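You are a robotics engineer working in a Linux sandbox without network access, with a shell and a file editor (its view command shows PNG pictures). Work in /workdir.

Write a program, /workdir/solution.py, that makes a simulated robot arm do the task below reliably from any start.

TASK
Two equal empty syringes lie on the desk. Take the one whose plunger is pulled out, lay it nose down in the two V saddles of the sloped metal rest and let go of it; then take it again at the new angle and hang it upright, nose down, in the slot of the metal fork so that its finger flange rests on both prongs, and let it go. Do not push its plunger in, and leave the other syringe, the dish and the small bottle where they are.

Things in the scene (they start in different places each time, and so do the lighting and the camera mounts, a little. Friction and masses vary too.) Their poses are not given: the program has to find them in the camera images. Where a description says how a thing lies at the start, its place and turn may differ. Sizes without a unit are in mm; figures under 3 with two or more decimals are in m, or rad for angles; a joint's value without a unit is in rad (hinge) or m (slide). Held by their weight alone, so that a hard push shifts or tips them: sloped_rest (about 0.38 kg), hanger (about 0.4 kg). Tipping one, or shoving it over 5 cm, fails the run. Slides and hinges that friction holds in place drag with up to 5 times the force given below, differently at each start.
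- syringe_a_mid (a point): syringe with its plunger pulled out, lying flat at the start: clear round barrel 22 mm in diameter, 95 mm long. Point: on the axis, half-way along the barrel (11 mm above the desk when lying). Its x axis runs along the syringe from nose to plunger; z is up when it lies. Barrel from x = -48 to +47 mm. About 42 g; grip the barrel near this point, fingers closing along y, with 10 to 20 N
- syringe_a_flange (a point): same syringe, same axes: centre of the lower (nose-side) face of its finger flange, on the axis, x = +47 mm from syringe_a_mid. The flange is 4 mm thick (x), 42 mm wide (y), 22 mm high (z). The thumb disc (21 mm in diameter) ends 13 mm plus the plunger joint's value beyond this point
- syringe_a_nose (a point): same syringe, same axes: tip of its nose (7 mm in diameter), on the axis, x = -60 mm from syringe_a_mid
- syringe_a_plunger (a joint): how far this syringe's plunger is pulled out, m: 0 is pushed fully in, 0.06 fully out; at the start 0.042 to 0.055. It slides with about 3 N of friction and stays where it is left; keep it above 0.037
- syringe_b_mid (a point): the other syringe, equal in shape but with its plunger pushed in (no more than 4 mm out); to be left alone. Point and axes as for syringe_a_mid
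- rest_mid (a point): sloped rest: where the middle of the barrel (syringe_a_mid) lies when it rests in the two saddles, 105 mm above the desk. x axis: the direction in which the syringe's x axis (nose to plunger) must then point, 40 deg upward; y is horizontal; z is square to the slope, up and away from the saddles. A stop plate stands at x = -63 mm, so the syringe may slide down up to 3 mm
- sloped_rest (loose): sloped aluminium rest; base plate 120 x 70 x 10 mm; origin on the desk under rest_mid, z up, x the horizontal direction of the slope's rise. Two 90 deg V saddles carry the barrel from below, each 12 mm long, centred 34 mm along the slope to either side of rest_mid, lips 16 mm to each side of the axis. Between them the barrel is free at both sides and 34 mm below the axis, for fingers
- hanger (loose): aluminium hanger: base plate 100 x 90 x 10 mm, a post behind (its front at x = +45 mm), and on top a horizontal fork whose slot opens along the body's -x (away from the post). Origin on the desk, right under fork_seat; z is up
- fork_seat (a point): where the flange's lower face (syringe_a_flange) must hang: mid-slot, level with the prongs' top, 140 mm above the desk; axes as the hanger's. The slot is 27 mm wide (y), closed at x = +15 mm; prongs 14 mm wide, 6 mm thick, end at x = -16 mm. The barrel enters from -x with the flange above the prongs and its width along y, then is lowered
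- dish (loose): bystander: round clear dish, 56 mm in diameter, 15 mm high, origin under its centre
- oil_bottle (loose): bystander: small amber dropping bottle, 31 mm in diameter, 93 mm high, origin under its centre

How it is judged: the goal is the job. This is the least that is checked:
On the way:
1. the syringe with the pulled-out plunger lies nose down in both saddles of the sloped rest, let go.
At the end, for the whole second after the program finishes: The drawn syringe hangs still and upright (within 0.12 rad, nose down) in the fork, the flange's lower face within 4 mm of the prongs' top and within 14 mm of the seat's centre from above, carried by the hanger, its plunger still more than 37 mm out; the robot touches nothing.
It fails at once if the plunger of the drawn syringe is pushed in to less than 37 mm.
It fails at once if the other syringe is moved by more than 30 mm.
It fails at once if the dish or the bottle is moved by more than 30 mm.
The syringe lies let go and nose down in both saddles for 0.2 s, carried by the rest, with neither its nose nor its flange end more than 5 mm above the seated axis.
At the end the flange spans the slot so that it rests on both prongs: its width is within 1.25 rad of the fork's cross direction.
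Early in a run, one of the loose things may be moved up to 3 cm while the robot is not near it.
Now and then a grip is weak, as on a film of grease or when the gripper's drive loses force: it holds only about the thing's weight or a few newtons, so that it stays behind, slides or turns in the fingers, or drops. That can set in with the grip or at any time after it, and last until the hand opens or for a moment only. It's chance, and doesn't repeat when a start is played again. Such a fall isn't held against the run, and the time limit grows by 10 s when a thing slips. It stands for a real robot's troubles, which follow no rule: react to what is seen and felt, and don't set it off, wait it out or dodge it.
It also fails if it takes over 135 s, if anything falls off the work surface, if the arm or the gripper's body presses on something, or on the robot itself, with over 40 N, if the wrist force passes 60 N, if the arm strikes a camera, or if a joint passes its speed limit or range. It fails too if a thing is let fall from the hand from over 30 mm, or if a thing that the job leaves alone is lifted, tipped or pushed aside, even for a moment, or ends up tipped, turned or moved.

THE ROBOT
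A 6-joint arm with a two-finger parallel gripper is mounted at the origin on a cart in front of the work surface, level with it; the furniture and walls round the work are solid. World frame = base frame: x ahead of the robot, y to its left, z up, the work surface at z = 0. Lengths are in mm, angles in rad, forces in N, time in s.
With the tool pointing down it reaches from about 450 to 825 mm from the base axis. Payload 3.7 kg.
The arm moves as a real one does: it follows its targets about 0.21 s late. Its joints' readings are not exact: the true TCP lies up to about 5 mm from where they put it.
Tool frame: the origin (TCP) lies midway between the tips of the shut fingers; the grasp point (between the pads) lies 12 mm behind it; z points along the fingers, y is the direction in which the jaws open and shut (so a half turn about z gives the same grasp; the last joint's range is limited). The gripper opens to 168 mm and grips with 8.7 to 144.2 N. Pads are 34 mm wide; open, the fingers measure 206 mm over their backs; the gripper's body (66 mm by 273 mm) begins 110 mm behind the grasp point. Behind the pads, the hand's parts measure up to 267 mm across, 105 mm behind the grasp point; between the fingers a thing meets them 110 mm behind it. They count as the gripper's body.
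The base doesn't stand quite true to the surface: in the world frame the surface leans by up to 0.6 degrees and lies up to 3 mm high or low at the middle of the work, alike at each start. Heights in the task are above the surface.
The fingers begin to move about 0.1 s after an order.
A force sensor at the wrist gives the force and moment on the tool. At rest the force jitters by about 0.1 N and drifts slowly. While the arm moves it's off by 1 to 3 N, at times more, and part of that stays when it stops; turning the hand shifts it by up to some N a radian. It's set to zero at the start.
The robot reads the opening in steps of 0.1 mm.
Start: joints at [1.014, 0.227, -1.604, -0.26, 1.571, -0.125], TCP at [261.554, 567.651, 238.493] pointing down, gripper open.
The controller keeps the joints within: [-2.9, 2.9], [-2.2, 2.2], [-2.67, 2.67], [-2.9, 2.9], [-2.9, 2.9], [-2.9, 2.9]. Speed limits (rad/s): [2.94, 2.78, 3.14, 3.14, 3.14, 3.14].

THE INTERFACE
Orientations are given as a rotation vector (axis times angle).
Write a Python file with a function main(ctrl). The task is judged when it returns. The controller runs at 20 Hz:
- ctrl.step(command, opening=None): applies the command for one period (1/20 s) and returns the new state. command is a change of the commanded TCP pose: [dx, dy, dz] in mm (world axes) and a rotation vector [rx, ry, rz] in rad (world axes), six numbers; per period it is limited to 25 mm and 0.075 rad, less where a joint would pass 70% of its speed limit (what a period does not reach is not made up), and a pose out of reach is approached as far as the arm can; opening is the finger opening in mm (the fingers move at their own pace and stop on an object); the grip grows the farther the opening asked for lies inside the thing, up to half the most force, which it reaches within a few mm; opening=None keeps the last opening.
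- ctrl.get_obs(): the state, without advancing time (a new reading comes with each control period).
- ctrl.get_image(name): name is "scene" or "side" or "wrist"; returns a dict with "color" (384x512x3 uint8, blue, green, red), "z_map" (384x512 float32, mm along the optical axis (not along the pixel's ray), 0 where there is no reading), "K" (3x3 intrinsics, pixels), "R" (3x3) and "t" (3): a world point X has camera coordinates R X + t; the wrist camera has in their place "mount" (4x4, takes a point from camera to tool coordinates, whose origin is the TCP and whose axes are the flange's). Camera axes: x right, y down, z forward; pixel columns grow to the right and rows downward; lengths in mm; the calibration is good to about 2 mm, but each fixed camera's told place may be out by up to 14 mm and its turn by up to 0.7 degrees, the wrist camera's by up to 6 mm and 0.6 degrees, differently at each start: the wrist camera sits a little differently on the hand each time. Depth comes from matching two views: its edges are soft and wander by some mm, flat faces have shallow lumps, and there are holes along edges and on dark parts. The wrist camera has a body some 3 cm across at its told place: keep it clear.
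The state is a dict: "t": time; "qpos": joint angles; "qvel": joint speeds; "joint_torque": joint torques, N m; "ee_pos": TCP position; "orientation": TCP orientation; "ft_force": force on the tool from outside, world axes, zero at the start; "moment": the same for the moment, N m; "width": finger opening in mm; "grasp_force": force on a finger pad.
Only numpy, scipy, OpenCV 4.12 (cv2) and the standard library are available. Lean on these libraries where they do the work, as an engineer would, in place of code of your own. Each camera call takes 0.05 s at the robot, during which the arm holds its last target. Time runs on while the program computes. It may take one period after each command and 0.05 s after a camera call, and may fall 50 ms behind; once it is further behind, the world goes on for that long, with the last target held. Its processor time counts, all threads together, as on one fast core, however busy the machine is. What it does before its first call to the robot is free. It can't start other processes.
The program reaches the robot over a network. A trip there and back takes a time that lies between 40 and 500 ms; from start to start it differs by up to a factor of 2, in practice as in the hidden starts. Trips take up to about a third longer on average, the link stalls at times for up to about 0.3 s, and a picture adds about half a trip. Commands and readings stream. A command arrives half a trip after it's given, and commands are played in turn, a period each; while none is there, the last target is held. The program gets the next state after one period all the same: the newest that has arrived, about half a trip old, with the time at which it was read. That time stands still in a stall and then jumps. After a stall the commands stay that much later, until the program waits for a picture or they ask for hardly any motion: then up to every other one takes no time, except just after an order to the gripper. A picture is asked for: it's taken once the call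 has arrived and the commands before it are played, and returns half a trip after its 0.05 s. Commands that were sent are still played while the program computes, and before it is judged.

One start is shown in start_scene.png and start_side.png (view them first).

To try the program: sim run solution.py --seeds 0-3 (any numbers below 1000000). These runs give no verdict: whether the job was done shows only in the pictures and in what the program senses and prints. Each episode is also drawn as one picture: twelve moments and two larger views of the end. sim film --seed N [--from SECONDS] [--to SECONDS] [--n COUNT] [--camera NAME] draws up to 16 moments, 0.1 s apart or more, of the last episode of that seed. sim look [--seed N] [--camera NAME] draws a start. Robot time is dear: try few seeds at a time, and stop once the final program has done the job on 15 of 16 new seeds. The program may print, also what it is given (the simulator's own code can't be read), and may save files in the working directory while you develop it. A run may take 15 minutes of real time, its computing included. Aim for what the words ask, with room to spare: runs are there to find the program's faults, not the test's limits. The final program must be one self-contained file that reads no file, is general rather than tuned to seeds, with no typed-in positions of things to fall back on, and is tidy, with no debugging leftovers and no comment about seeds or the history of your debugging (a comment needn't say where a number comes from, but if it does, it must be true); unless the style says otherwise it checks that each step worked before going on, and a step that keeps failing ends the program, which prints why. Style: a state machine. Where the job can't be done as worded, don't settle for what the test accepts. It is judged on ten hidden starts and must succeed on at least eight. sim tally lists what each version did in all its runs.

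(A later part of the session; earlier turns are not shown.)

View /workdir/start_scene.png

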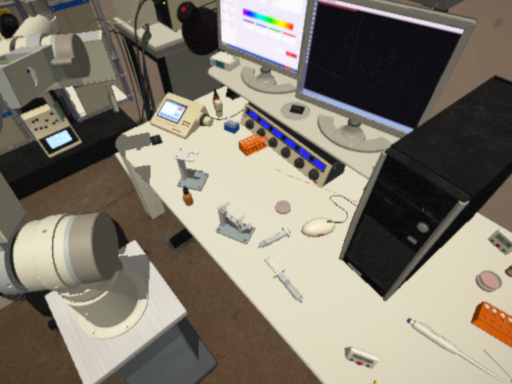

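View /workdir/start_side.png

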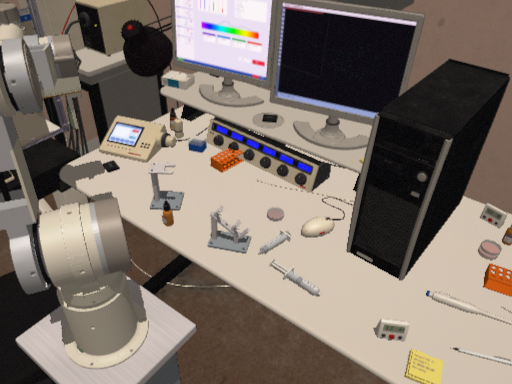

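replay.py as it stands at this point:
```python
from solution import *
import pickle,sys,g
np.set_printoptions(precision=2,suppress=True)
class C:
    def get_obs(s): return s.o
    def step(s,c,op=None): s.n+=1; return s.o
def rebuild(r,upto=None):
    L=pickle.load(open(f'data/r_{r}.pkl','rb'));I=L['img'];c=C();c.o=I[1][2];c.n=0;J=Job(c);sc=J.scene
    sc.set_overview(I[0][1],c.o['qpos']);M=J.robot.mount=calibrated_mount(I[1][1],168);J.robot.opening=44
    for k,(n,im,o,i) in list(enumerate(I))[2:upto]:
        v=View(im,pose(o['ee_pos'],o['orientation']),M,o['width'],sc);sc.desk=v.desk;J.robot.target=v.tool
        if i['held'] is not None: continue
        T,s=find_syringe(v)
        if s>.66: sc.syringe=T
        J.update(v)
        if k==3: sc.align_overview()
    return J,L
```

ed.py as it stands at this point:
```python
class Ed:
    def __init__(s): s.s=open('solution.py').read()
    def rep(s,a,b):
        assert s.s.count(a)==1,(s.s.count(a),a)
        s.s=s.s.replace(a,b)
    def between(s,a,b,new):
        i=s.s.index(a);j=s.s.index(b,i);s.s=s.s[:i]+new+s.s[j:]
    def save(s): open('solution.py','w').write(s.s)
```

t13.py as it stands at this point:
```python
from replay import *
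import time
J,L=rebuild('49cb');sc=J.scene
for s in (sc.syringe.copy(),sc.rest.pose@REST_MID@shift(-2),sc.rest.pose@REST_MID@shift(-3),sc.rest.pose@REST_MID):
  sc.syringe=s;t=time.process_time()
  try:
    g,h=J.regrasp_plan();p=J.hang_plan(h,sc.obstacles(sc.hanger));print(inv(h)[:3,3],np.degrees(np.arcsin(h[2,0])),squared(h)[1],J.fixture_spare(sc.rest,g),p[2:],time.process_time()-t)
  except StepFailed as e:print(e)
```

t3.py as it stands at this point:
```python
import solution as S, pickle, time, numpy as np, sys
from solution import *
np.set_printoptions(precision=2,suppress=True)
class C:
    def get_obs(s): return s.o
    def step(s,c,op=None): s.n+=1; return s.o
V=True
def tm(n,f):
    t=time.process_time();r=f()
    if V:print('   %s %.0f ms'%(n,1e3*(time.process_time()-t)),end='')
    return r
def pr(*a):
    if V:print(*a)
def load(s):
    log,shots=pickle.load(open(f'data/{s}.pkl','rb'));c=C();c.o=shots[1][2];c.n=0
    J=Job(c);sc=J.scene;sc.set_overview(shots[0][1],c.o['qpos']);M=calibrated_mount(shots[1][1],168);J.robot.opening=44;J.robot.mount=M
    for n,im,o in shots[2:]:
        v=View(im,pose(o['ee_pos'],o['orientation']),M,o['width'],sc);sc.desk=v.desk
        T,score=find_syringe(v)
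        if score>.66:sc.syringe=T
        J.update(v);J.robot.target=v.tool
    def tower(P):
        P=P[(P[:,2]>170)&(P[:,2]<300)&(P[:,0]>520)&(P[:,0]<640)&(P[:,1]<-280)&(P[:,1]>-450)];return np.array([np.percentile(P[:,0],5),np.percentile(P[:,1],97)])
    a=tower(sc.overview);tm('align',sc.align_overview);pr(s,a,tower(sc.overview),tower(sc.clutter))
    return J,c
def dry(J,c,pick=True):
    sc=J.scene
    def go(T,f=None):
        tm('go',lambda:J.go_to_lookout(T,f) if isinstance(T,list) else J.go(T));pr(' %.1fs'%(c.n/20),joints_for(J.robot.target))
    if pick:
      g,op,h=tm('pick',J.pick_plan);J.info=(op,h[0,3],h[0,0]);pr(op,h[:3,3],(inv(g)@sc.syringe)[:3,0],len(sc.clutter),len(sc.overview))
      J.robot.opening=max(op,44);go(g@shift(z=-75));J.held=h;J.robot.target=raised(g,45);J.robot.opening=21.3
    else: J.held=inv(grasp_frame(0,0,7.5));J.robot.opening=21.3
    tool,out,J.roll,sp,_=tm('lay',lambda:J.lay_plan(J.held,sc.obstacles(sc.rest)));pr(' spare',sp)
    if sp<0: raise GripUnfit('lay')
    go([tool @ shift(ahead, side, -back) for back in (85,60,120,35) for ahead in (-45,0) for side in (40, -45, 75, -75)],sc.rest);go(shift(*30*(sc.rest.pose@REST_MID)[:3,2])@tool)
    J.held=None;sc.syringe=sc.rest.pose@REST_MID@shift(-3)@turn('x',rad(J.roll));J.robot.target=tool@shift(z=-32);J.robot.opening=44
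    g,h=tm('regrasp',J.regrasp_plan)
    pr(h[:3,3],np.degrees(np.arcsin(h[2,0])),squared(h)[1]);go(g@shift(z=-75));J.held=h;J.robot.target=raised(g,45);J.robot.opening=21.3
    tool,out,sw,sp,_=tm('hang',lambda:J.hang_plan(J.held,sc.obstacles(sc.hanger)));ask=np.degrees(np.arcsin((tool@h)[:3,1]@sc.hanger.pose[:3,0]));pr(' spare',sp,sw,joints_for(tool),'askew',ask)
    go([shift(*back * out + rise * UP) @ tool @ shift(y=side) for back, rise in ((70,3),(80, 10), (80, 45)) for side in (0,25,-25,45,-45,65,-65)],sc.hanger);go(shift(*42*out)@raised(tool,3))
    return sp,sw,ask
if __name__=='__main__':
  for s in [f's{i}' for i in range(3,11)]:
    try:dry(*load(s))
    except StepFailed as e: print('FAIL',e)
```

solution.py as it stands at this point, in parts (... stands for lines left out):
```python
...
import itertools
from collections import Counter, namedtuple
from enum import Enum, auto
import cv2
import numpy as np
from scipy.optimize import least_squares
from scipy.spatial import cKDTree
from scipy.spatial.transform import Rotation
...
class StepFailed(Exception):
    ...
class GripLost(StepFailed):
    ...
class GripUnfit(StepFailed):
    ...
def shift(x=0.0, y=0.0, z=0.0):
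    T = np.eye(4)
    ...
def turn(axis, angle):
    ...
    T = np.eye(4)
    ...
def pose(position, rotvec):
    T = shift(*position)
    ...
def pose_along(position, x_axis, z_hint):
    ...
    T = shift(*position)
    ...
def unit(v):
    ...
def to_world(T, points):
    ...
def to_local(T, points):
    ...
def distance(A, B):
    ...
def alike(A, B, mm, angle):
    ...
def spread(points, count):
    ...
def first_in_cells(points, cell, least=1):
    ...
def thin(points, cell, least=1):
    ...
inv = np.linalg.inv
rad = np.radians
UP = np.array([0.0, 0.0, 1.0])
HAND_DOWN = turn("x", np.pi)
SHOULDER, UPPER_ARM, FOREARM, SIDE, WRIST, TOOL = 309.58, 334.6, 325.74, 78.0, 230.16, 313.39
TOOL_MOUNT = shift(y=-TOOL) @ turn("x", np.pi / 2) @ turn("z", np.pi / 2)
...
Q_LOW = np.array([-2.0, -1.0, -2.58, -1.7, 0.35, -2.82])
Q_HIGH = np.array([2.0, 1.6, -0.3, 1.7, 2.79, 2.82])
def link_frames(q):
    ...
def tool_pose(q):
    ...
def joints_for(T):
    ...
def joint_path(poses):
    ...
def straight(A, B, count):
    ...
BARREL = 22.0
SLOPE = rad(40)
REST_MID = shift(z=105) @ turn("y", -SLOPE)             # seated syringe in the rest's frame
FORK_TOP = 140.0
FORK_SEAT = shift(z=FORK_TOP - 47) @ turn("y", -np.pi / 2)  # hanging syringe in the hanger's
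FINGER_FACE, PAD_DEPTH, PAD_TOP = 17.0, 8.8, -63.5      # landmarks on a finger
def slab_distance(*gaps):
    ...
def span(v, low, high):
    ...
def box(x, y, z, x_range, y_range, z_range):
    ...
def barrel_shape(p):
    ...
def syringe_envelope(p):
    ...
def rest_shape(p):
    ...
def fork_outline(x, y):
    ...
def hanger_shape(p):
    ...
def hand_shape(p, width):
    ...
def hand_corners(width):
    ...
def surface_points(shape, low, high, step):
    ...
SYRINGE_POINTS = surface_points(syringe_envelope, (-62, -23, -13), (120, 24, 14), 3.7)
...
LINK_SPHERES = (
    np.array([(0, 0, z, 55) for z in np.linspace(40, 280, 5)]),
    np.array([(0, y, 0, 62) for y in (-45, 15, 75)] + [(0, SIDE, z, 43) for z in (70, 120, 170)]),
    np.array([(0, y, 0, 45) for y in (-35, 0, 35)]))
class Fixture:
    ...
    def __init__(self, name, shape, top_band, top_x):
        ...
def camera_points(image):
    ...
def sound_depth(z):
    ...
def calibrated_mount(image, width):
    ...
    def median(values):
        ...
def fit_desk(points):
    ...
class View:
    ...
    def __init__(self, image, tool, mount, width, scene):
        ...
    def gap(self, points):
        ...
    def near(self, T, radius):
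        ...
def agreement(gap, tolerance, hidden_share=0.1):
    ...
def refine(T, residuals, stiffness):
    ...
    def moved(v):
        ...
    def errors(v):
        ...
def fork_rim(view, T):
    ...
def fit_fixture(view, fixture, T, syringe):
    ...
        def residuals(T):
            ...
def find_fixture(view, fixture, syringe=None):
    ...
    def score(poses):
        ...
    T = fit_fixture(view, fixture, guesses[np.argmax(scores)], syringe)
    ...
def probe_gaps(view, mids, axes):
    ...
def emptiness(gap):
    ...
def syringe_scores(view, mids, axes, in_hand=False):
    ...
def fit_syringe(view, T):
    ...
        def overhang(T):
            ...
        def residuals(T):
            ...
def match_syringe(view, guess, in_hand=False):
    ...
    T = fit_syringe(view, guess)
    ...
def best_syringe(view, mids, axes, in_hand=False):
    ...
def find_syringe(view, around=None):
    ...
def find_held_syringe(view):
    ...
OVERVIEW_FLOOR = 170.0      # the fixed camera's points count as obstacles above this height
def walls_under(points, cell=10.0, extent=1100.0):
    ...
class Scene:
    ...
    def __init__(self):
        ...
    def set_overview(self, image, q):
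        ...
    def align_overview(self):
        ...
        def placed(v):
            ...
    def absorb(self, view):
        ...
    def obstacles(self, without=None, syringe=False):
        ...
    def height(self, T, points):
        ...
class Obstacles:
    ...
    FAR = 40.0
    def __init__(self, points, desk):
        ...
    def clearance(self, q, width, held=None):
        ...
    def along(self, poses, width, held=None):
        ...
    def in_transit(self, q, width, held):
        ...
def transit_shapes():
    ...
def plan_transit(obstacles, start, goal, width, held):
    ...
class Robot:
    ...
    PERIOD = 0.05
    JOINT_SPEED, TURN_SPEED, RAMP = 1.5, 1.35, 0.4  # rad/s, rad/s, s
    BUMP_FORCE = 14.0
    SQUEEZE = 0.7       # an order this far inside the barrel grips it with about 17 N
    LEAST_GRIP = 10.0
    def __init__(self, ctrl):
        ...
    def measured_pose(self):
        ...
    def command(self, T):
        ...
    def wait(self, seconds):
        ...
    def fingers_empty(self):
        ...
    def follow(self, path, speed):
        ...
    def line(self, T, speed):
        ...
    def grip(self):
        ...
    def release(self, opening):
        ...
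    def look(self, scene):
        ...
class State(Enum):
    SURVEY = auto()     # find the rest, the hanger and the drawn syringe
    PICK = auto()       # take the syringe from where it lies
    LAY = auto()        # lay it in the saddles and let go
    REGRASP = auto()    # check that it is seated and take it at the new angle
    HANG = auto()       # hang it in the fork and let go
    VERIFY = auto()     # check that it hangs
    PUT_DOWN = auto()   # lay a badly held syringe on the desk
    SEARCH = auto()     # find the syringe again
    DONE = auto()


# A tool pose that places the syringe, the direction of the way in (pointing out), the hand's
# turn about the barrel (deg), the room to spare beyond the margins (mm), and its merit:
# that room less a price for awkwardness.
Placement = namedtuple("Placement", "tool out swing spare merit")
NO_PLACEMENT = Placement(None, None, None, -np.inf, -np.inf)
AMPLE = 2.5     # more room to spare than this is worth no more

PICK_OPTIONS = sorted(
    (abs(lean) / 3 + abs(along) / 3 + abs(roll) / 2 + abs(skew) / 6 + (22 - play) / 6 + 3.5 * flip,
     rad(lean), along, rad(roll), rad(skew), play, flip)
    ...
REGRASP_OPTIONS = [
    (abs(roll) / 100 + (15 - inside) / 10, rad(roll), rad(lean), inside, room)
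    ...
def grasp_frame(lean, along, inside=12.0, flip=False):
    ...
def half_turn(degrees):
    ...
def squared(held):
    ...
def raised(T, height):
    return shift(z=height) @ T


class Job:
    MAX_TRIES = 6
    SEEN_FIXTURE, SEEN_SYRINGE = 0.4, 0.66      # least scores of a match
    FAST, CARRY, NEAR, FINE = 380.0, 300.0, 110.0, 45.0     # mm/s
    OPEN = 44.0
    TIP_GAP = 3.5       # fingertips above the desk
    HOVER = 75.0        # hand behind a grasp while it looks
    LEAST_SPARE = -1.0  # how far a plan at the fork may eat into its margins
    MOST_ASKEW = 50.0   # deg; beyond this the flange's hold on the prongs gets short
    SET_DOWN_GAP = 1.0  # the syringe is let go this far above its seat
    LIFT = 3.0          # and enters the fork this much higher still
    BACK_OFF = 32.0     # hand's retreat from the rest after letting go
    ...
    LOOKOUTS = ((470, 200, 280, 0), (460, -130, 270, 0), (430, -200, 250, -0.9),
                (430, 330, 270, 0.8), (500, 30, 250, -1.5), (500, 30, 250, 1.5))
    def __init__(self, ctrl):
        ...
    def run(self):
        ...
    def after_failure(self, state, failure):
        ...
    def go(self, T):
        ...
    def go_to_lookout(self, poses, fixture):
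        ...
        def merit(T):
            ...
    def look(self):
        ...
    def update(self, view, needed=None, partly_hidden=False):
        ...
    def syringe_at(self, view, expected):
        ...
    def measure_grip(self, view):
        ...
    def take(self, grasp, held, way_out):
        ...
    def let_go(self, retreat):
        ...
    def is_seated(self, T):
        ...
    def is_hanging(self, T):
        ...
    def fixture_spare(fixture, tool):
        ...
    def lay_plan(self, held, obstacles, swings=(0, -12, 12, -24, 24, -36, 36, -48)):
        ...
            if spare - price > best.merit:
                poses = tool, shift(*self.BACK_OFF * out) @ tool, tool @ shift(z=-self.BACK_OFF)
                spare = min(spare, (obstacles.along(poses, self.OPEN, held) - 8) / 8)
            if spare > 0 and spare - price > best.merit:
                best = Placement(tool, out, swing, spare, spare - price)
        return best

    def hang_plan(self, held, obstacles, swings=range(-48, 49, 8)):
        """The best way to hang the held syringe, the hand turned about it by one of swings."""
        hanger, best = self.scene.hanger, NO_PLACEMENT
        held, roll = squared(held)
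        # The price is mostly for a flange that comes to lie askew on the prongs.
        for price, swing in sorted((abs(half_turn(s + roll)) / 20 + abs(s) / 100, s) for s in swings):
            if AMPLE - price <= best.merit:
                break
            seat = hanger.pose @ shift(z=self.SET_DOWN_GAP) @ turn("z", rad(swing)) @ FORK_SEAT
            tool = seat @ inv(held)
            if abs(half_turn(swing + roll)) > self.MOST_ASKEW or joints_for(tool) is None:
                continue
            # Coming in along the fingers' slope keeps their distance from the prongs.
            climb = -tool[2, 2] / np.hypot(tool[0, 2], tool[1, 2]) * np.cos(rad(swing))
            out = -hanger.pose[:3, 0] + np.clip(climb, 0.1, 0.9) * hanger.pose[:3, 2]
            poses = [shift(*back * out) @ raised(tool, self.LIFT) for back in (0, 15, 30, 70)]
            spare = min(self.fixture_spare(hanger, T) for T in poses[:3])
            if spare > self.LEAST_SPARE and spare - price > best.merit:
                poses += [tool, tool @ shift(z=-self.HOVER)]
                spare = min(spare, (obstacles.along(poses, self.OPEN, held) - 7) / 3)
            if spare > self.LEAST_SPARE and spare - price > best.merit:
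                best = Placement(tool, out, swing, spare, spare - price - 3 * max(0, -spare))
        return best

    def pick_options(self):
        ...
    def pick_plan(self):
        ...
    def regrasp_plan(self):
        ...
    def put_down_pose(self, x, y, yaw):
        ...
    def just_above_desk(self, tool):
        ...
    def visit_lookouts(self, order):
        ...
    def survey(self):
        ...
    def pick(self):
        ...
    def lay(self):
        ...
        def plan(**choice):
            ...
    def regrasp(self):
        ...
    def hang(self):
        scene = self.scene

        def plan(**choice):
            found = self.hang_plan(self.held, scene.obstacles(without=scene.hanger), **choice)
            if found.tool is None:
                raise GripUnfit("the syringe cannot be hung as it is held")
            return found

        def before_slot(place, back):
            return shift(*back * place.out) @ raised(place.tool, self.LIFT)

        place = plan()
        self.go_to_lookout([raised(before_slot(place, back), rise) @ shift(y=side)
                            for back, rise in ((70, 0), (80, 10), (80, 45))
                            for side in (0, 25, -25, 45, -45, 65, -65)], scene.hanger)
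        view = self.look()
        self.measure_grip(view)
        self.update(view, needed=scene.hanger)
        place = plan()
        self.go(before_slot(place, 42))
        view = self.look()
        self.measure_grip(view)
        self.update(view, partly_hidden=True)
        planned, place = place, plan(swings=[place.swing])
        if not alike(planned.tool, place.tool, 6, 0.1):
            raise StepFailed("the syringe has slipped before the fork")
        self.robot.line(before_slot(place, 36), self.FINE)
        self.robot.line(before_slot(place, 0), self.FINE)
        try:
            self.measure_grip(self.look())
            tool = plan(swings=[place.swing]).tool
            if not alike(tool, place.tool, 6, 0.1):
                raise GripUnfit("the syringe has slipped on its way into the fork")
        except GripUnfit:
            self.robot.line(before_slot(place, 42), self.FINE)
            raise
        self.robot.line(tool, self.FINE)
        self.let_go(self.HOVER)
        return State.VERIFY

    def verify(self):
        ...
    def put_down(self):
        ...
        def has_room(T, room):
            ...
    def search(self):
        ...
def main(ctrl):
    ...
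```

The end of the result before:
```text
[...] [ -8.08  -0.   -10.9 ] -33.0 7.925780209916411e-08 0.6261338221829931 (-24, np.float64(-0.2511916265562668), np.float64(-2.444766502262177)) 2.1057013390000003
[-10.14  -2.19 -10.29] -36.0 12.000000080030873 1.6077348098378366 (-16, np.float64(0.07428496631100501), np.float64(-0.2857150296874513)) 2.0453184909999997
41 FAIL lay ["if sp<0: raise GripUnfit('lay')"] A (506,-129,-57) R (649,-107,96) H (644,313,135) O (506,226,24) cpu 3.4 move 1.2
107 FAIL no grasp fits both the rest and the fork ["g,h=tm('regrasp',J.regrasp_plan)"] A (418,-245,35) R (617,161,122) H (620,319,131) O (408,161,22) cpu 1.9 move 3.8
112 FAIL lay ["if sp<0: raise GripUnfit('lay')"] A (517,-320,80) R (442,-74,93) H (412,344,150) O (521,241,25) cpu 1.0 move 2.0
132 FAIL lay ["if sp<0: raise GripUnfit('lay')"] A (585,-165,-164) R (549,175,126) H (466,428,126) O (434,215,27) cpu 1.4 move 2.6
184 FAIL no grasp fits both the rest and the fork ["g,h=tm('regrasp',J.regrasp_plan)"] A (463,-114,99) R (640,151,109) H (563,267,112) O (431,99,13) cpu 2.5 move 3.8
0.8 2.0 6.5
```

```bash
cd /workdir && cat solution.py hooks.py > dev.py; sim run dev.py --seeds 105 2>&1 | tail -40
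```

```text
      62.7 s  HANG: the syringe cannot be hung as it is held
      62.7 s  PUT_DOWN
            held [ -0.1  -0.1 -12.9] yaw 0.7 pitch -33.2 roll -20.1 score 0.93 F 16.7 w 21.75 op 21.30
      68.4 s  SEARCH
            in rest [-179.6   98.5   27.7] yaw -2.5 pitch -39.7 roll -1.6
      69.4 s  PICK
            held [ 0.5 -0.1 -6.4] yaw 0.1 pitch -0.6 roll -1.3 score 0.89 F 16.7 w 21.75 op 21.30
      76.7 s  LAY
            held [ 0.5 -0.3 -6.4] yaw -0.2 pitch -0.5 roll -1.1 score 0.85 F 16.7 w 21.75 op 21.30
             rest [601.3  61.5   4.4] yaw 96.9 pitch -0.1 roll -0.2 0.75
            held [ 0.3 -0.3 -6.4] yaw -0.1 pitch -0.7 roll -0.6 score 0.90 F 16.7 w 21.75 op 21.30
      84.1 s  REGRASP
             rest [601.2  61.9   3.9] yaw 96.8 pitch -0.1 roll -0.2 0.59
            in rest [-3.1 -0.2 -1.2] yaw 0.5 pitch -0.1 roll -1.0
            held [  0.3  -0.3 -13.2] yaw 0.1 pitch -33.5 roll 24.2 score 0.94 F 16.8 w 21.75 op 21.30
      95.4 s  HANG
      95.4 s  HANG: the syringe cannot be hung as it is held
      95.4 s  PUT_DOWN
            held [  0.3  -0.1 -13.3] yaw -0.1 pitch -33.3 roll 24.8 score 0.97 F 16.6 w 21.75 op 21.30
     101.5 s  SEARCH
            in rest [-219.4  118.7   59.5] yaw -57.2 pitch -23.9 roll -31.4
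     102.4 s  PICK
            held [ 0.5 -0.2 -6.3] yaw -0.1 pitch -0.5 roll 0.3 score 0.82 F 16.7 w 21.75 op 21.30
     109.8 s  LAY
            held [ 0.5 -0.1 -6.1] yaw -0.1 pitch -0.5 roll -0.3 score 0.87 F 16.7 w 21.75 op 21.30
             rest [601.9  62.4   4.3] yaw 96.9 pitch 0.0 roll -0.2 0.80
            held [ 0.5 -0.1 -6.2] yaw -0.1 pitch -0.7 roll -0.6 score 0.86 F 16.7 w 21.75 op 21.30
     117.4 s  REGRASP
             rest [601.8  62.6   3.8] yaw 97.2 pitch -0.0 roll -0.2 0.60
            in rest [-3.3 -0.4 -1.1] yaw 0.7 pitch -0.4 roll 1.8
            held [  0.3  -0.3 -13.4] yaw 0.1 pitch -33.5 roll 23.3 score 0.95 F 16.7 w 21.61 op 21.30
     128.1 s  HANG
     128.1 s  HANG: the syringe cannot be hung as it is held
     128.1 s  PUT_DOWN
            held [  0.3  -0.3 -13.4] yaw -0.0 pitch -33.5 roll 23.2 score 0.91 F 16.5 w 21.75 op 21.30
     134.2 s  SEARCH
    data/r_ec01.pkl
    max force {'survey': 4.7, 'pick': 3.7, 'lay': 3.6, 'regrasp': 3.4, 'put_down': 3.1, 'search': 1.8} max grip 16.9
seed 105 drawn, picture: /workdir/pics/film_44_105.png
1 run
```

```bash
cd /workdir && export OPENBLAS_NUM_THREADS=1; cat > t14.py <<'E'
from replay import *
L=pickle.load(open('data/r_ec01.pkl','rb'))
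for k,(n,im,o,i) in enumerate(L['img']): print(k,n,round(o['t'],1),i['held'] is not None)
J,L=rebuild('ec01',10);sc=J.scene;H=sc.hanger.pose;print(H[:3,3],np.degrees(np.arctan2(H[1,0],H[0,0])),to_local(H,sc.rest.pose[:3,3]))
ob=sc.obstacles(sc.hanger)
for lean,al in ((30,0),(33,0),(33,1),(36,0),(39,0)):
  held=inv(grasp_frame(rad(lean),al,13));print('lean',lean,al)
  for s in range(-48,13,8):
    tool=H@shift(z=1)@turn('z',rad(s))@FORK_SEAT@inv(held)
    if joints_for(tool) is None: continue
    climb=-tool[2,2]/np.hypot(tool[0,2],tool[1,2])*np.cos(rad(s));out=-H[:3,0]+np.clip(climb,.1,.9)*H[:3,2]
    P=[shift(*b*out)@raised(tool,3) for b in (0,15,30,42,70)]
    print('   ',s,'fork',np.array([J.fixture_spare(sc.hanger,T) for T in [tool]+P[:3]]),np.array([ob.along([T],44,held) for T in [tool]+P+[tool@shift(z=-75)]]).round(0))
E
python3 t14.py
```

View /workdir/pics/film_44_105.png

```text
0 scene 0.3 False
1 wrist 1.3 False
2 wrist 3.9 False
3 wrist 6.4 False
4 wrist 8.6 False
5 wrist 13.9 True
6 wrist 16.9 True
7 wrist 18.8 True
8 wrist 25.3 False
9 wrist 31.6 True
10 wrist 33.9 True
11 wrist 38.4 False
12 wrist 40.4 False
13 wrist 45.7 True
14 wrist 47.9 True
15 wrist 49.7 True
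16 wrist 56.3 False
17 wrist 62.7 True
18 wrist 64.9 True
19 wrist 69.4 False
20 wrist 71.5 False
21 wrist 76.7 True
22 wrist 78.9 True
23 wrist 80.8 True
24 wrist 87.4 False
25 wrist 95.4 True
26 wrist 98.0 True
27 wrist 102.4 False
28 wrist 104.6 False
29 wrist 109.8 True
30 wrist 112.2 True
31 wrist 114.0 True
32 wrist 120.5 False
33 wrist 128.1 True
34 wrist 130.7 True
[571.2  220.1    2.97] 135.68192929959997 [-132.59   91.48    0.15]
lean 30 0
    -48 fork [ 2.04 -0.56 -1.18 -1.18] [-1.  1.  1.  6. 14. 20. 16.]
    -40 fork [ 2.08 -0.52 -0.65 -0.66] [ 1.  4.  4.  8. 12. 20. 17.]
    -32 fork [2.5  0.16 0.14 0.13] [ 1.  4.  4.  9. 13. 22. 18.]
    -24 fork [2.5  1.13 1.11 1.09] [-1.  2.  2.  8. 15. 22. 15.]
    -16 fork [2.5  2.24 2.21 2.18] [-4. -1.  4.  9. 16. 21. 16.]
    -8 fork [2.5 2.5 2.5 2.5] [-4. -3.  2.  9. 20.  5. 15.]
    0 fork [2.5 2.5 2.5 2.5] [ -4.  -2.   3.   9. -inf -inf -inf]
lean 33 0
    -48 fork [-0.27 -2.67 -3.46 -3.46] [ 5.  8.  8. 13. 19. 26. 22.]
    -40 fork [-0.18 -2.69 -2.88 -2.64] [ 8. 11. 11. 15. 19. 27. 24.]
    -32 fork [ 0.51 -2.   -2.02 -2.01] [ 8. 10. 10. 15. 20. 28. 24.]
    -24 fork [ 1.57 -0.94 -0.96 -0.99] [ 6.  8.  9. 15. 22. 28. 22.]
    -16 fork [2.5  0.27 0.24 0.21] [ 3.  5. 10. 16. 24. 28. 22.]
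    -8 fork [2.5  1.69 1.65 1.62] [-2.  1.  7. 16. 25.  5. 17.]
    0 fork [2.5 2.5 2.5 2.5] [  2.   4.   9.  13.   7. -inf -inf]
    8 fork [2.5  1.51 1.46 1.41] [ -2.   0. -inf -inf -inf -inf -inf]
lean 33 1
    -48 fork [-1.11 -2.67 -4.29 -3.84] [ 6.  8.  8. 14. 20. 27. 23.]
    -40 fork [-1.02 -2.88 -3.72 -3.44] [ 9. 12. 12. 16. 20. 28. 25.]
    -32 fork [-0.33 -2.84 -2.86 -2.77] [ 9. 11. 11. 16. 21. 29. 25.]
    -24 fork [ 0.74 -1.78 -1.8  -1.83] [ 7.  9. 10. 16. 23. 29. 23.]
    -16 fork [ 1.94 -0.57 -0.6  -0.63] [ 3.  6. 11. 17. 25. 29. 23.]
    -8 fork [2.5  0.86 0.82 0.78] [-1.  1.  8. 17. 25.  5. 17.]
    0 fork [2.5  2.17 2.12 2.08] [  2.   5.  10.  13.   7. -inf -inf]
    8 fork [2.5  0.67 0.62 0.57] [ -1.   1. -inf -inf -inf -inf -inf]
lean 36 0
    -48 fork [-2.63 -3.97 -5.78 -5.29] [11. 14. 14. 19. 25. 33. 28.]
    -40 fork [-2.49 -3.99 -5.16 -4.86] [15. 17. 17. 22. 26. 34. 30.]
    -32 fork [-1.79 -4.21 -4.23 -4.13] [14. 17. 17. 22. 28. 35. 29.]
    -24 fork [-0.64 -3.06 -3.09 -3.11] [12. 15. 16. 22. 30. 35. 28.]
    -16 fork [ 0.67 -1.76 -1.79 -1.82] [ 9. 11. 16. 23. 31. 33. 27.]
    -8 fork [ 2.21 -0.21 -0.25 -0.29] [ 4.  6. 13. 23. 25.  9. 22.]
    0 fork [2.5  1.22 1.17 1.13] [  7.   9.  16.  17.  10. -inf   1.]
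    8 fork [ 2.02 -0.4  -0.45 -0.5 ] [  2.   5.  13.  27. -inf -inf -inf]
lean 39 0
    -48 fork [-3.87 -4.98 -8.14 -6.42] [18. 20. 21. 26. 32. 37. 34.]
    -40 fork [-3.89 -6.22 -7.47 -6.16] [21. 23. 24. 29. 34. 39. 32.]
    -32 fork [-4.13 -6.03 -6.48 -5.61] [21. 23. 24. 30. 36. 40. 31.]
    -24 fork [-2.9  -5.23 -5.26 -5.  ] [19. 21. 23. 30. 38. 40. 33.]
    -16 fork [-1.51 -3.84 -3.87 -3.9 ] [15. 17. 22. 30. 37. 35. 33.]
    -8 fork [ 0.15 -2.18 -2.22 -2.26] [10. 12. 19. 31. 26. 12. 27.]
    0 fork [ 1.7  -0.62 -0.67 -0.72] [10. 12. 22. 21. 14. -1.  3.]
    8 fork [-0.03 -2.36 -2.41 -2.47] [  8.  11.  19.  33.  23. -inf -inf]
```

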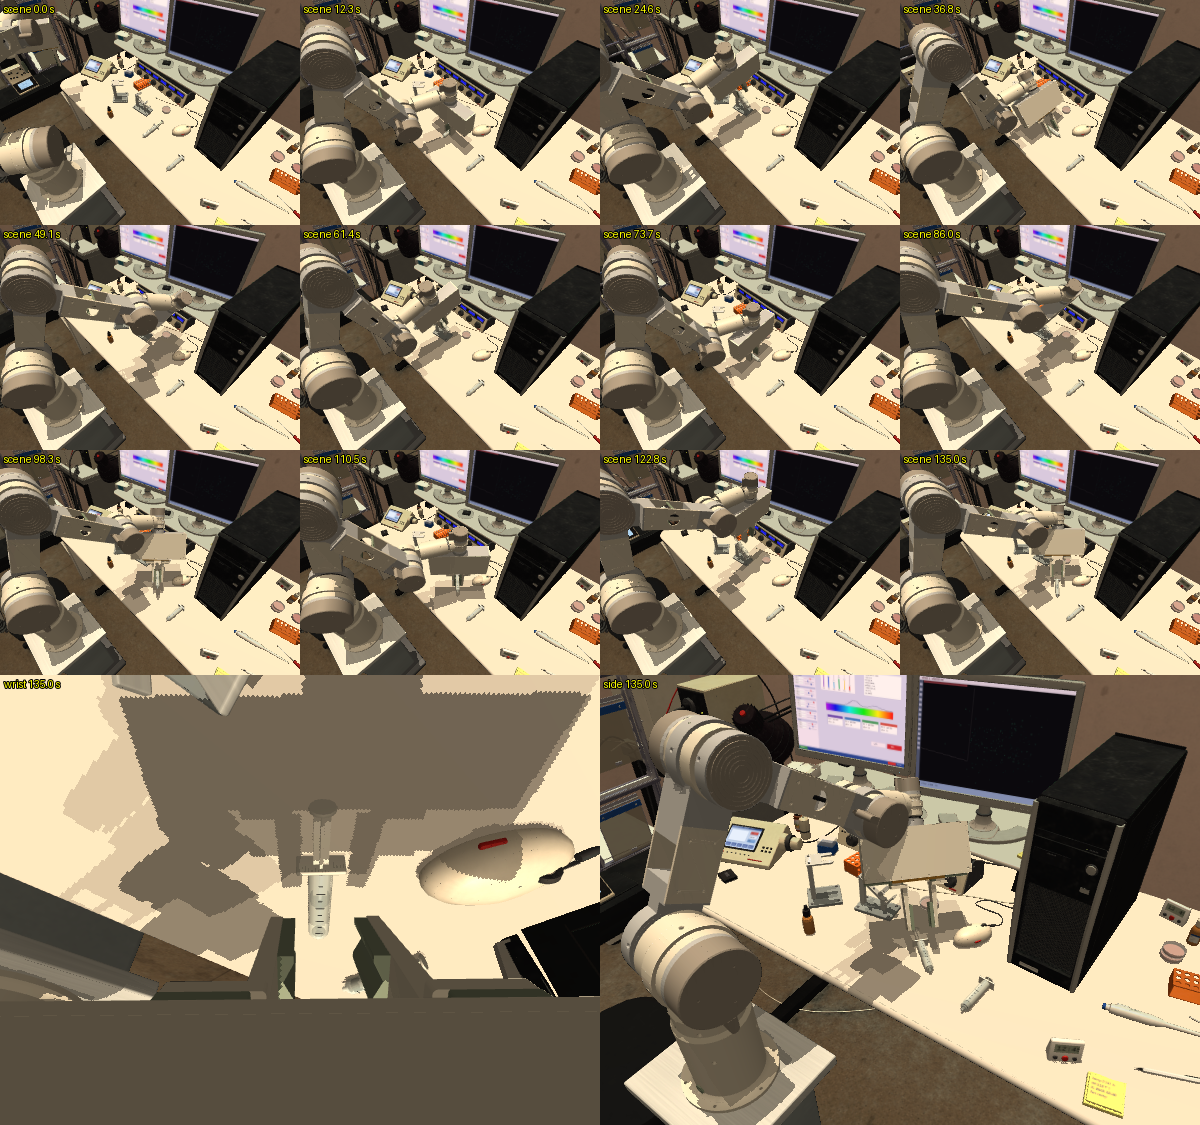

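```bash
cd /workdir && export OPENBLAS_NUM_THREADS=1; cat > e.py <<'E'
from ed import Ed
e=Ed()
e.rep('''# turn about the barrel (deg), the room to spare beyond the margins (mm), and its merit:
# that room less a price for awkwardness.
Placement = namedtuple("Placement", "tool out swing spare merit")''','''# turn about the barrel (deg), the room to spare beyond the margins (mm), its merit (that room
# less a price for awkwardness), and how far above the tool pose the way in ends (mm).
Placement = namedtuple("Placement", "tool out swing spare merit lift", defaults=[0.0])''')
e.rep("    LEAST_SPARE = -1.0  #","    LEAST_SPARE = -1.5  #")
e.rep("    LIFT = 3.0          # and enters the fork this much higher still\n","    LIFTS = 3.0, 1.0    # and enters the fork this much higher still; less if room is short\n")
e.rep("swings=range(-48, 49, 8)","swings=range(-48, 49, 6)")
e.rep('''            poses = [shift(*back * out) @ raised(tool, self.LIFT) for back in (0, 15, 30, 70)]
            spare = min(self.fixture_spare(hanger, T) for T in poses[:3])
''','''            for lift in self.LIFTS:
                poses = [shift(*back * out) @ raised(tool, lift) for back in (0, 15, 30, 70)]
                spare = min(self.fixture_spare(hanger, T) for T in poses[:3])
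                if spare > 0.5:
                    break
                price += 0.5
''')
e.rep("Placement(tool, out, swing, spare, spare - price - 3 * max(0, -spare))","Placement(tool, out, swing, spare, spare - price - 3 * max(0, -spare), lift)")
e.rep("raised(place.tool, self.LIFT)","raised(place.tool, place.lift)")
e.save()
E
python3 e.py; sed -i 's/sp,_=tm/sp,*_=tm/' t3.py; grep -n LIFT hooks.py; python3 t13.py; sed "s/rebuild('49cb')/rebuild('ec01',10)/" t13.py > t15.py; python3 t15.py
for i in 0 1 2 3; do python3 mc.py $((i*50)) $((i*50+50)) > mc$i.txt & done; wait; cat mc?.txt | grep FAIL; cat mc?.txt | grep -o 'cpu [0-9.]*' | sort -k2 -n | awk '{a[NR]=$2}END{print a[int(NR/2)],a[int(NR*.9)],a[NR]}'; cat mc?.txt | grep -o 'spare [-0-9.]*' | sort -k2 -n | head -8
```

```text
[ -8.64  -1.43 -10.42] -36.0 7.805250042894713 1.5177288978322174 (-12, np.float64(0.08422701136796462), np.float64(-0.7455104864872997), 1.0) 3.086953914
[ -8.14  -2.19 -10.29] -36.0 12.000000080030873 1.6077348098378286 (-12, np.float64(0.219063177097136), np.float64(-0.4009368269044077), 1.0) 3.114065806
[ -7.14  -2.19 -10.29] -36.0 12.000000080030873 1.6077348098378366 (-12, np.float64(-0.011333603972026651), np.float64(-1.1653344198896503), 1.0) 3.2128049920000006
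[ -9.32  -0.   -12.14] -35.99999999999999 8.003088680652581e-08 2.5 (-12, np.float64(0.21906317709710757), np.float64(-1.0009368189013481), 1.0) 2.9234177179999996
[ -7.14  -0.27 -10.51] -36.0 1.4932913331209932 1.6608205209192297 (-12, np.float64(-0.04443788186508849), np.float64(-1.8230869608043043), 1.0) 3.3000351099999996
[ -9.14  -2.19 -10.29] -36.0 12.000000080030873 0.6084529329404136 (-18, np.float64(0.5205918338569736), np.float64(-0.45940816214148283), 1.0) 3.1877892679999995
[ -7.14  -2.19 -10.29] -36.0 12.000000080030873 1.6077348098378188 (-12, np.float64(-0.04443788186508849), np.float64(-1.2977515314618977), 1.0) 3.3803380349999994
[-10.14  -4.28  -9.61] -35.99999999999999 24.000000080030873 1.646924182833299 (-24, np.float64(0.5273125728036128), np.float64(-0.21268743119793088), 1.0) 3.0393382849999995
41 FAIL lay ["if sp<0: raise GripUnfit('lay')"] A (506,-129,-57) R (649,-107,96) H (644,313,135) O (506,226,24) cpu 3.3 move 1.2
54 FAIL no room at an end of the path ['go([shift(*back * out + rise * UP) @ too'] A (449,-175,82) R (639,147,124) H (616,285,115) O (429,112,14) cpu 3.2 move 6.0
107 FAIL no room at an end of the path ['go([shift(*back * out + rise * UP) @ too'] A (418,-245,35) R (617,161,122) H (620,319,131) O (408,161,22) cpu 2.9 move 6.5
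112 FAIL lay ["if sp<0: raise GripUnfit('lay')"] A (517,-320,80) R (442,-74,93) H (412,344,150) O (521,241,25) cpu 1.0 move 2.0
132 FAIL lay ["if sp<0: raise GripUnfit('lay')"] A (585,-165,-164) R (549,175,126) H (466,428,126) O (434,215,27) cpu 1.4 move 2.6
171 FAIL no room at an end of the path ['go([shift(*back * out + rise * UP) @ too'] A (481,-78,-112) R (533,105,97) H (471,243,138) O (382,155,22) cpu 3.0 move 8.5
0.8 2.0 6.3
spare -1.0
spare -0.9
spare -0.0
spare 0.3
spare 0.4
spare 0.5
spare 0.6
spare 0.6
```

```bash
cd /workdir && export OPENBLAS_NUM_THREADS=1; cat > t16.py <<'E'
import solution as S, sys, numpy as np
o=S.plan_transit
def p(ob,s,g,w,h):
    e=[ob.in_transit(q,w,h) for q in (s,g)]
    if min(e)<2:
        T=S.tool_pose(g);print(e,ob.clearance(g,w,None),ob.clearance(g,w,h),T[:3,3])
    return o(ob,s,g,w,h)
S.plan_transit=p
hp=S.Job.hang_plan
def h2(s,*a,**k):
    r=hp(s,*a,**k);S.last=r;S.J=s;return r
S.Job.hang_plan=h2
for k in (54,107,171):
    sys.argv=['',str(k),str(k+1)];exec(open('mc.py').read());print(S.last[1:]);P=S.last
    print([round(sc.obstacles().along([shift(*b*P.out)@raised(P.tool,P.lift)],21.3,J.held),1) for b in (30,36,42,50,60,70)])
E
python3 t16.py
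```

```text
[np.float64(22.935574415945116), np.float64(1.9275635489477398)] 1.9275635489477398 1.9275635489477398 [629.83 259.36 124.39]
54 FAIL no room at an end of the path ['go([shift(*back * out + rise * UP) @ too'] A (449,-175,82) R (639,147,124) H (616,285,115) O (429,112,14) cpu 3.2 move 6.0
(array([ 0.42, -0.9 ,  0.73]), -6, np.float64(-1.0875578800149215), np.float64(-6.310231516058142), 1.0)
[np.float64(2.1), np.float64(2.0), np.float64(2.1), np.float64(10.6), np.float64(19.1), np.float64(19.1)]
[np.float64(32.27520723552746), np.float64(0.11905296523019615)] 0.11905296523019615 0.11905296523019615 [644.82 298.29 120.03]
107 FAIL no room at an end of the path ['go([shift(*back * out + rise * UP) @ too'] A (418,-245,35) R (617,161,122) H (620,319,131) O (408,161,22) cpu 3.0 move 6.5
(array([ 0.67, -0.74,  0.68]), -24, np.float64(-1.1889450811289635), np.float64(-5.995780328517398), 1.0)
[np.float64(1.8), np.float64(1.8), np.float64(1.7), np.float64(4.1), np.float64(14.9), np.float64(11.3)]
[np.float64(40.0), np.float64(1.0428706841369395)] 1.0428706841369395 1.0428706841369395 [496.28 224.52 122.53]
171 FAIL no room at an end of the path ['go([shift(*back * out + rise * UP) @ too'] A (481,-78,-112) R (533,105,97) H (471,243,138) O (382,155,22) cpu 3.0 move 8.5
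(array([ 0.75, -0.66,  0.72]), -12, np.float64(-0.24283813579327074), np.float64(-2.6913525391715387), 1.0)
[np.float64(2.6), np.float64(2.6), np.float64(2.5), np.float64(9.3), np.float64(20.0), np.float64(20.6)]
```

```bash
cd /workdir && export OPENBLAS_NUM_THREADS=1; sed -i 's/before_slot(place, 42)/before_slot(place, 50)/; s/before_slot(place, 36)/before_slot(place, 44)/' solution.py; sed -i 's/shift(\*42\*out)/shift(*50*out)/' t3.py; for k in 54 107 171 184; do python3 mc.py $k $((k+1)); done; cat solution.py hooks.py > dev.py; sim run dev.py --seeds 105 2>&1 | tail -40
```

```text
54 ok spare -1.1 swing -6 askew 17 op 44 x 0 c 1.0 roll -12 A (449,-175,82) R (639,147,124) H (616,285,115) O (429,112,14) cpu 3.2 move 6.9
107 ok spare -1.2 swing -24 askew 0 op 44 x 0 c 1.0 roll 0 A (418,-245,35) R (617,161,122) H (620,319,131) O (408,161,22) cpu 2.8 move 7.1
171 ok spare -0.2 swing -12 askew 11 op 44 x 0 c 1.0 roll 0 A (481,-78,-112) R (533,105,97) H (471,243,138) O (382,155,22) cpu 2.9 move 9.2
184 ok spare -1.0 swing 6 askew -6 op 44 x 0 c 1.0 roll 0 A (463,-114,99) R (640,151,109) H (563,267,112) O (431,99,13) cpu 2.6 move 6.7
seed 105: ran (46.77 s, 4.89 s of it while the program computed)
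  peaks (forces smoothed over 0.04 s; joint_speed as a share of its limit): {'wrist_N': 3.14, 'joint_speed': 0.47}
  printed:
       0.0 s  SURVEY
       6.4 s  PICK
            held [ 0.7 -0.1 -7.4] yaw -0.1 pitch -0.6 roll -0.7 score 0.83 F 16.7 w 21.75 op 21.30
      14.0 s  LAY
            held [ 0.9 -0.2 -7.3] yaw -0.1 pitch -0.6 roll -1.2 score 0.83 F 16.7 w 21.75 op 21.30
             rest [602.3  61.5   4.6] yaw 96.6 pitch -0.0 roll -0.2 0.77
            held [ 0.5 -0.2 -7.3] yaw -0.3 pitch -0.7 roll -0.4 score 0.89 F 16.7 w 21.75 op 21.30
      22.2 s  REGRASP
             rest [602.1  61.8   3.9] yaw 96.1 pitch -0.1 roll -0.2 0.52
            in rest [-3.2 -0.3 -1.5] yaw 0.4 pitch 0.1 roll 2.8
            held [ -1.1  -0.2 -12.8] yaw 0.6 pitch -36.0 roll -1.3 score 0.82 F 16.7 w 21.75 op 21.30
      33.6 s  HANG
            held [ -1.2  -0.1 -12.8] yaw 0.6 pitch -36.1 roll -0.9 score 0.89 F 16.7 w 21.75 op 21.30
             hanger [569.5 218.4   3.8] yaw 135.3 pitch -0.0 roll -0.0 0.75
            held [ -1.2  -0.1 -12.6] yaw 0.5 pitch -36.1 roll -1.1 score 0.83 F 16.7 w 21.75 op 21.30
             hanger [570.6 219.2   3.8] yaw 135.4 pitch -0.0 roll -0.0 0.84
            held [ -1.3  -0.1 -12.7] yaw 0.8 pitch -36.3 roll -1.1 score 0.82 F 16.7 w 21.75 op 21.30
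      44.3 s  VERIFY
            in fork [47.2  0.7 -0.3] yaw 0.6 pitch -0.3 roll -9.1
      45.3 s  done: the syringe hangs in the fork
    data/r_2b0d.pkl
    max force {'survey': 4.7, 'pick': 3.9, 'lay': 2.9, 'regrasp': 3.3, 'hang': 4.1, 'verify': 2.2} max grip 16.9
seed 105 drawn, picture: /workdir/pics/film_45_105.png
1 run
```

```bash
cd /workdir && awk 'length>105{print FILENAME": "FNR": "length}' solution.py; grep -n -i "seed\|debug\|todo" solution.py; python3 -m pyflakes solution.py 2>&1 | head; md5sum solution.py; sim run solution.py --seeds 200-203 2>&1 | tail -70
```

View /workdir/pics/film_45_105.png

```text
21c2583721d61143712d25bd3d85284f  solution.py
seed 200: ran (45.93 s, 2.08 s of it while the program computed)
  peaks (forces smoothed over 0.04 s; joint_speed as a share of its limit): {'wrist_N': 3.45, 'joint_speed': 0.46}
  printed:
       0.0 s  SURVEY
       7.3 s  PICK
      15.7 s  LAY
      23.5 s  REGRASP
      32.0 s  HANG
      43.2 s  VERIFY
      44.4 s  done: the syringe hangs in the fork
seed 201: ran (43.16 s, 1.08 s of it while the program computed)
  peaks (forces smoothed over 0.04 s; joint_speed as a share of its limit): {'wrist_N': 3.52, 'joint_speed': 0.45}
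  printed:
       0.0 s  SURVEY
       6.5 s  PICK
      14.7 s  LAY
      22.4 s  REGRASP
      29.6 s  HANG
      40.7 s  VERIFY
      41.7 s  done: the syringe hangs in the fork
seed 202: ran (44.4 s, 1.78 s of it while the program computed)
  peaks (forces smoothed over 0.04 s; joint_speed as a share of its limit): {'wrist_N': 3.56, 'joint_speed': 0.47}
  printed:
       0.0 s  SURVEY
       6.9 s  PICK
      14.8 s  LAY
      22.9 s  REGRASP
      30.9 s  HANG
      41.8 s  VERIFY
      42.9 s  done: the syringe hangs in the fork
seed 203: ran (43.35 s, 2.2 s of it while the program computed)
  peaks (forces smoothed over 0.04 s; joint_speed as a share of its limit): {'wrist_N': 3.23, 'joint_speed': 0.47}
  printed:
       0.0 s  SURVEY
       6.4 s  PICK
      14.0 s  LAY
      22.0 s  REGRASP
      30.4 s  HANG
      41.0 s  VERIFY
      41.9 s  done: the syringe hangs in the fork
seed 200 drawn, picture: /workdir/pics/film_49_200.png
seed 201 drawn, picture: /workdir/pics/film_49_201.png
seed 202 drawn, picture: /workdir/pics/film_49_202.png
seed 203 drawn, picture: /workdir/pics/film_49_203.png
4 run
```

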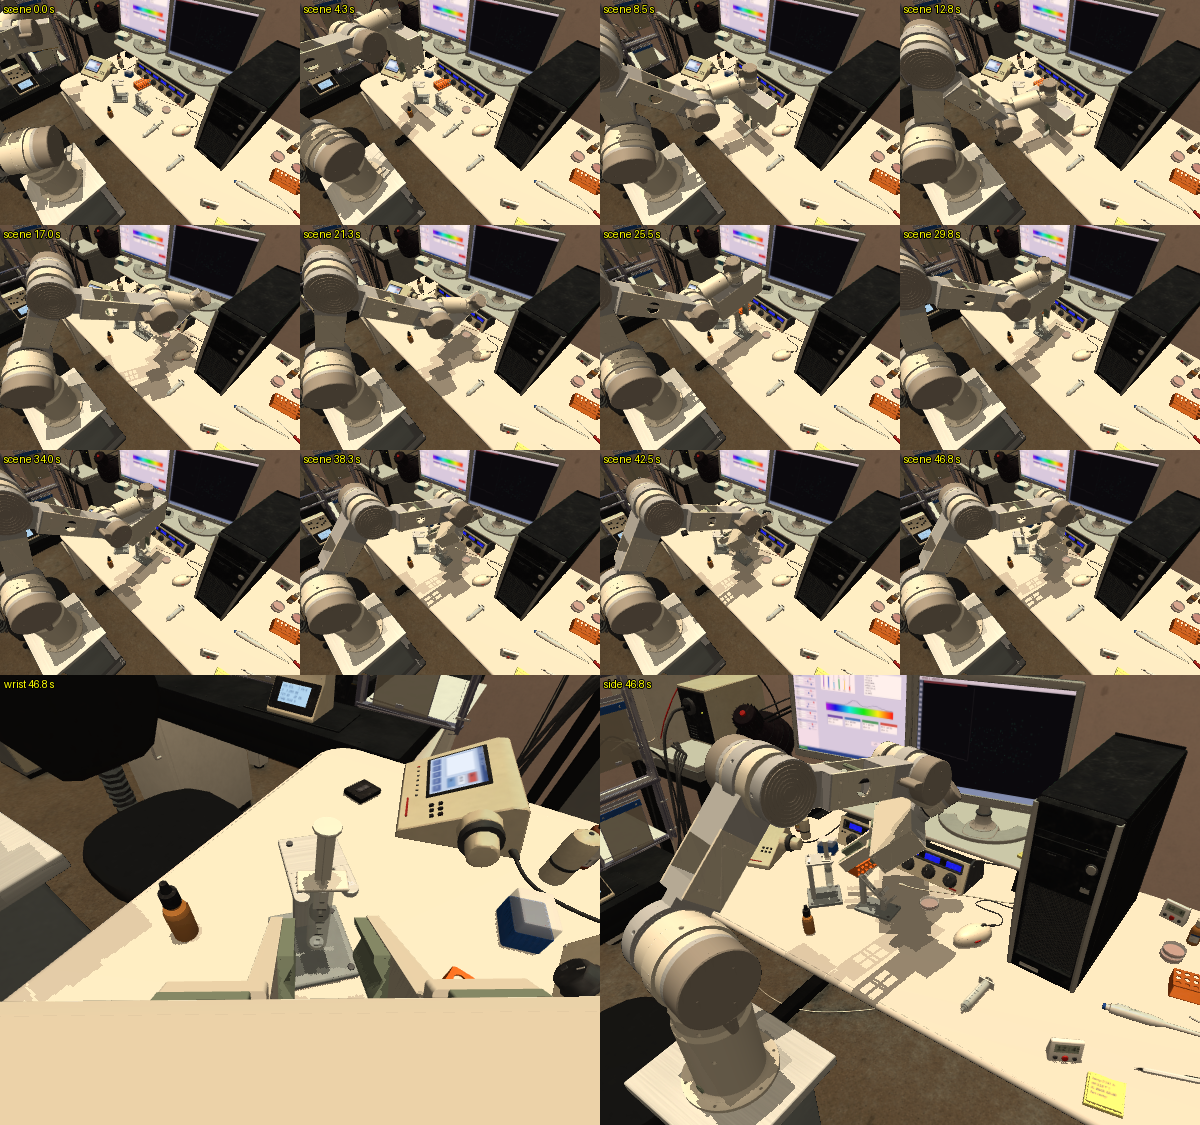

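```bash
cd /workdir && sim run solution.py --seeds 204-207 2>&1 | tail -90
```

```text
seed 204: ran (49.72 s, 2.19 s of it while the program computed)
  peaks (forces smoothed over 0.04 s; joint_speed as a share of its limit): {'wrist_N': 4.1, 'joint_speed': 0.46}
  printed:
       0.0 s  SURVEY
       7.5 s  PICK
      16.7 s  LAY
      27.2 s  REGRASP
      35.3 s  HANG
      47.0 s  VERIFY
      48.2 s  done: the syringe hangs in the fork
seed 205: ran (16.29 s, 1.04 s of it while the program computed)
  peaks (forces smoothed over 0.04 s; joint_speed as a share of its limit): {'wrist_N': 3.26, 'joint_speed': 0.4}
  printed:
       0.0 s  SURVEY
       6.7 s  PICK
      14.5 s  LAY
      14.5 s  LAY: no room at an end of the path
      14.5 s  LAY
      14.5 s  LAY: no room at an end of the path
      14.5 s  LAY
      14.5 s  LAY: no room at an end of the path
      14.5 s  LAY
      14.5 s  LAY: no room at an end of the path
      14.5 s  LAY
      14.5 s  LAY: no room at an end of the path
      14.5 s  LAY
      14.5 s  LAY: no room at an end of the path
    giving up: LAY keeps failing; last trouble: LAY: no room at an end of the path
seed 206: ran (50.9 s, 4.42 s of it while the program computed)
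  peaks (forces smoothed over 0.04 s; joint_speed as a share of its limit): {'wrist_N': 4.14, 'joint_speed': 0.47}
  printed:
       0.0 s  SURVEY
       7.4 s  PICK
      16.0 s  LAY
      25.9 s  REGRASP
      36.7 s  HANG
      48.0 s  VERIFY
      49.4 s  done: the syringe hangs in the fork
seed 207: ran (43.52 s, 1.02 s of it while the program computed)
  peaks (forces smoothed over 0.04 s; joint_speed as a share of its limit): {'wrist_N': 3.56, 'joint_speed': 0.42}
  printed:
       0.0 s  SURVEY
       6.7 s  PICK
      14.8 s  LAY
      22.7 s  REGRASP
      30.0 s  HANG
      41.0 s  VERIFY
      42.0 s  done: the syringe hangs in the fork
seed 204 drawn, picture: /workdir/pics/film_53_204.png
seed 205 drawn, picture: /workdir/pics/film_53_205.png
seed 206 drawn, picture: /workdir/pics/film_53_206.png
seed 207 drawn, picture: /workdir/pics/film_53_207.png
4 run
```

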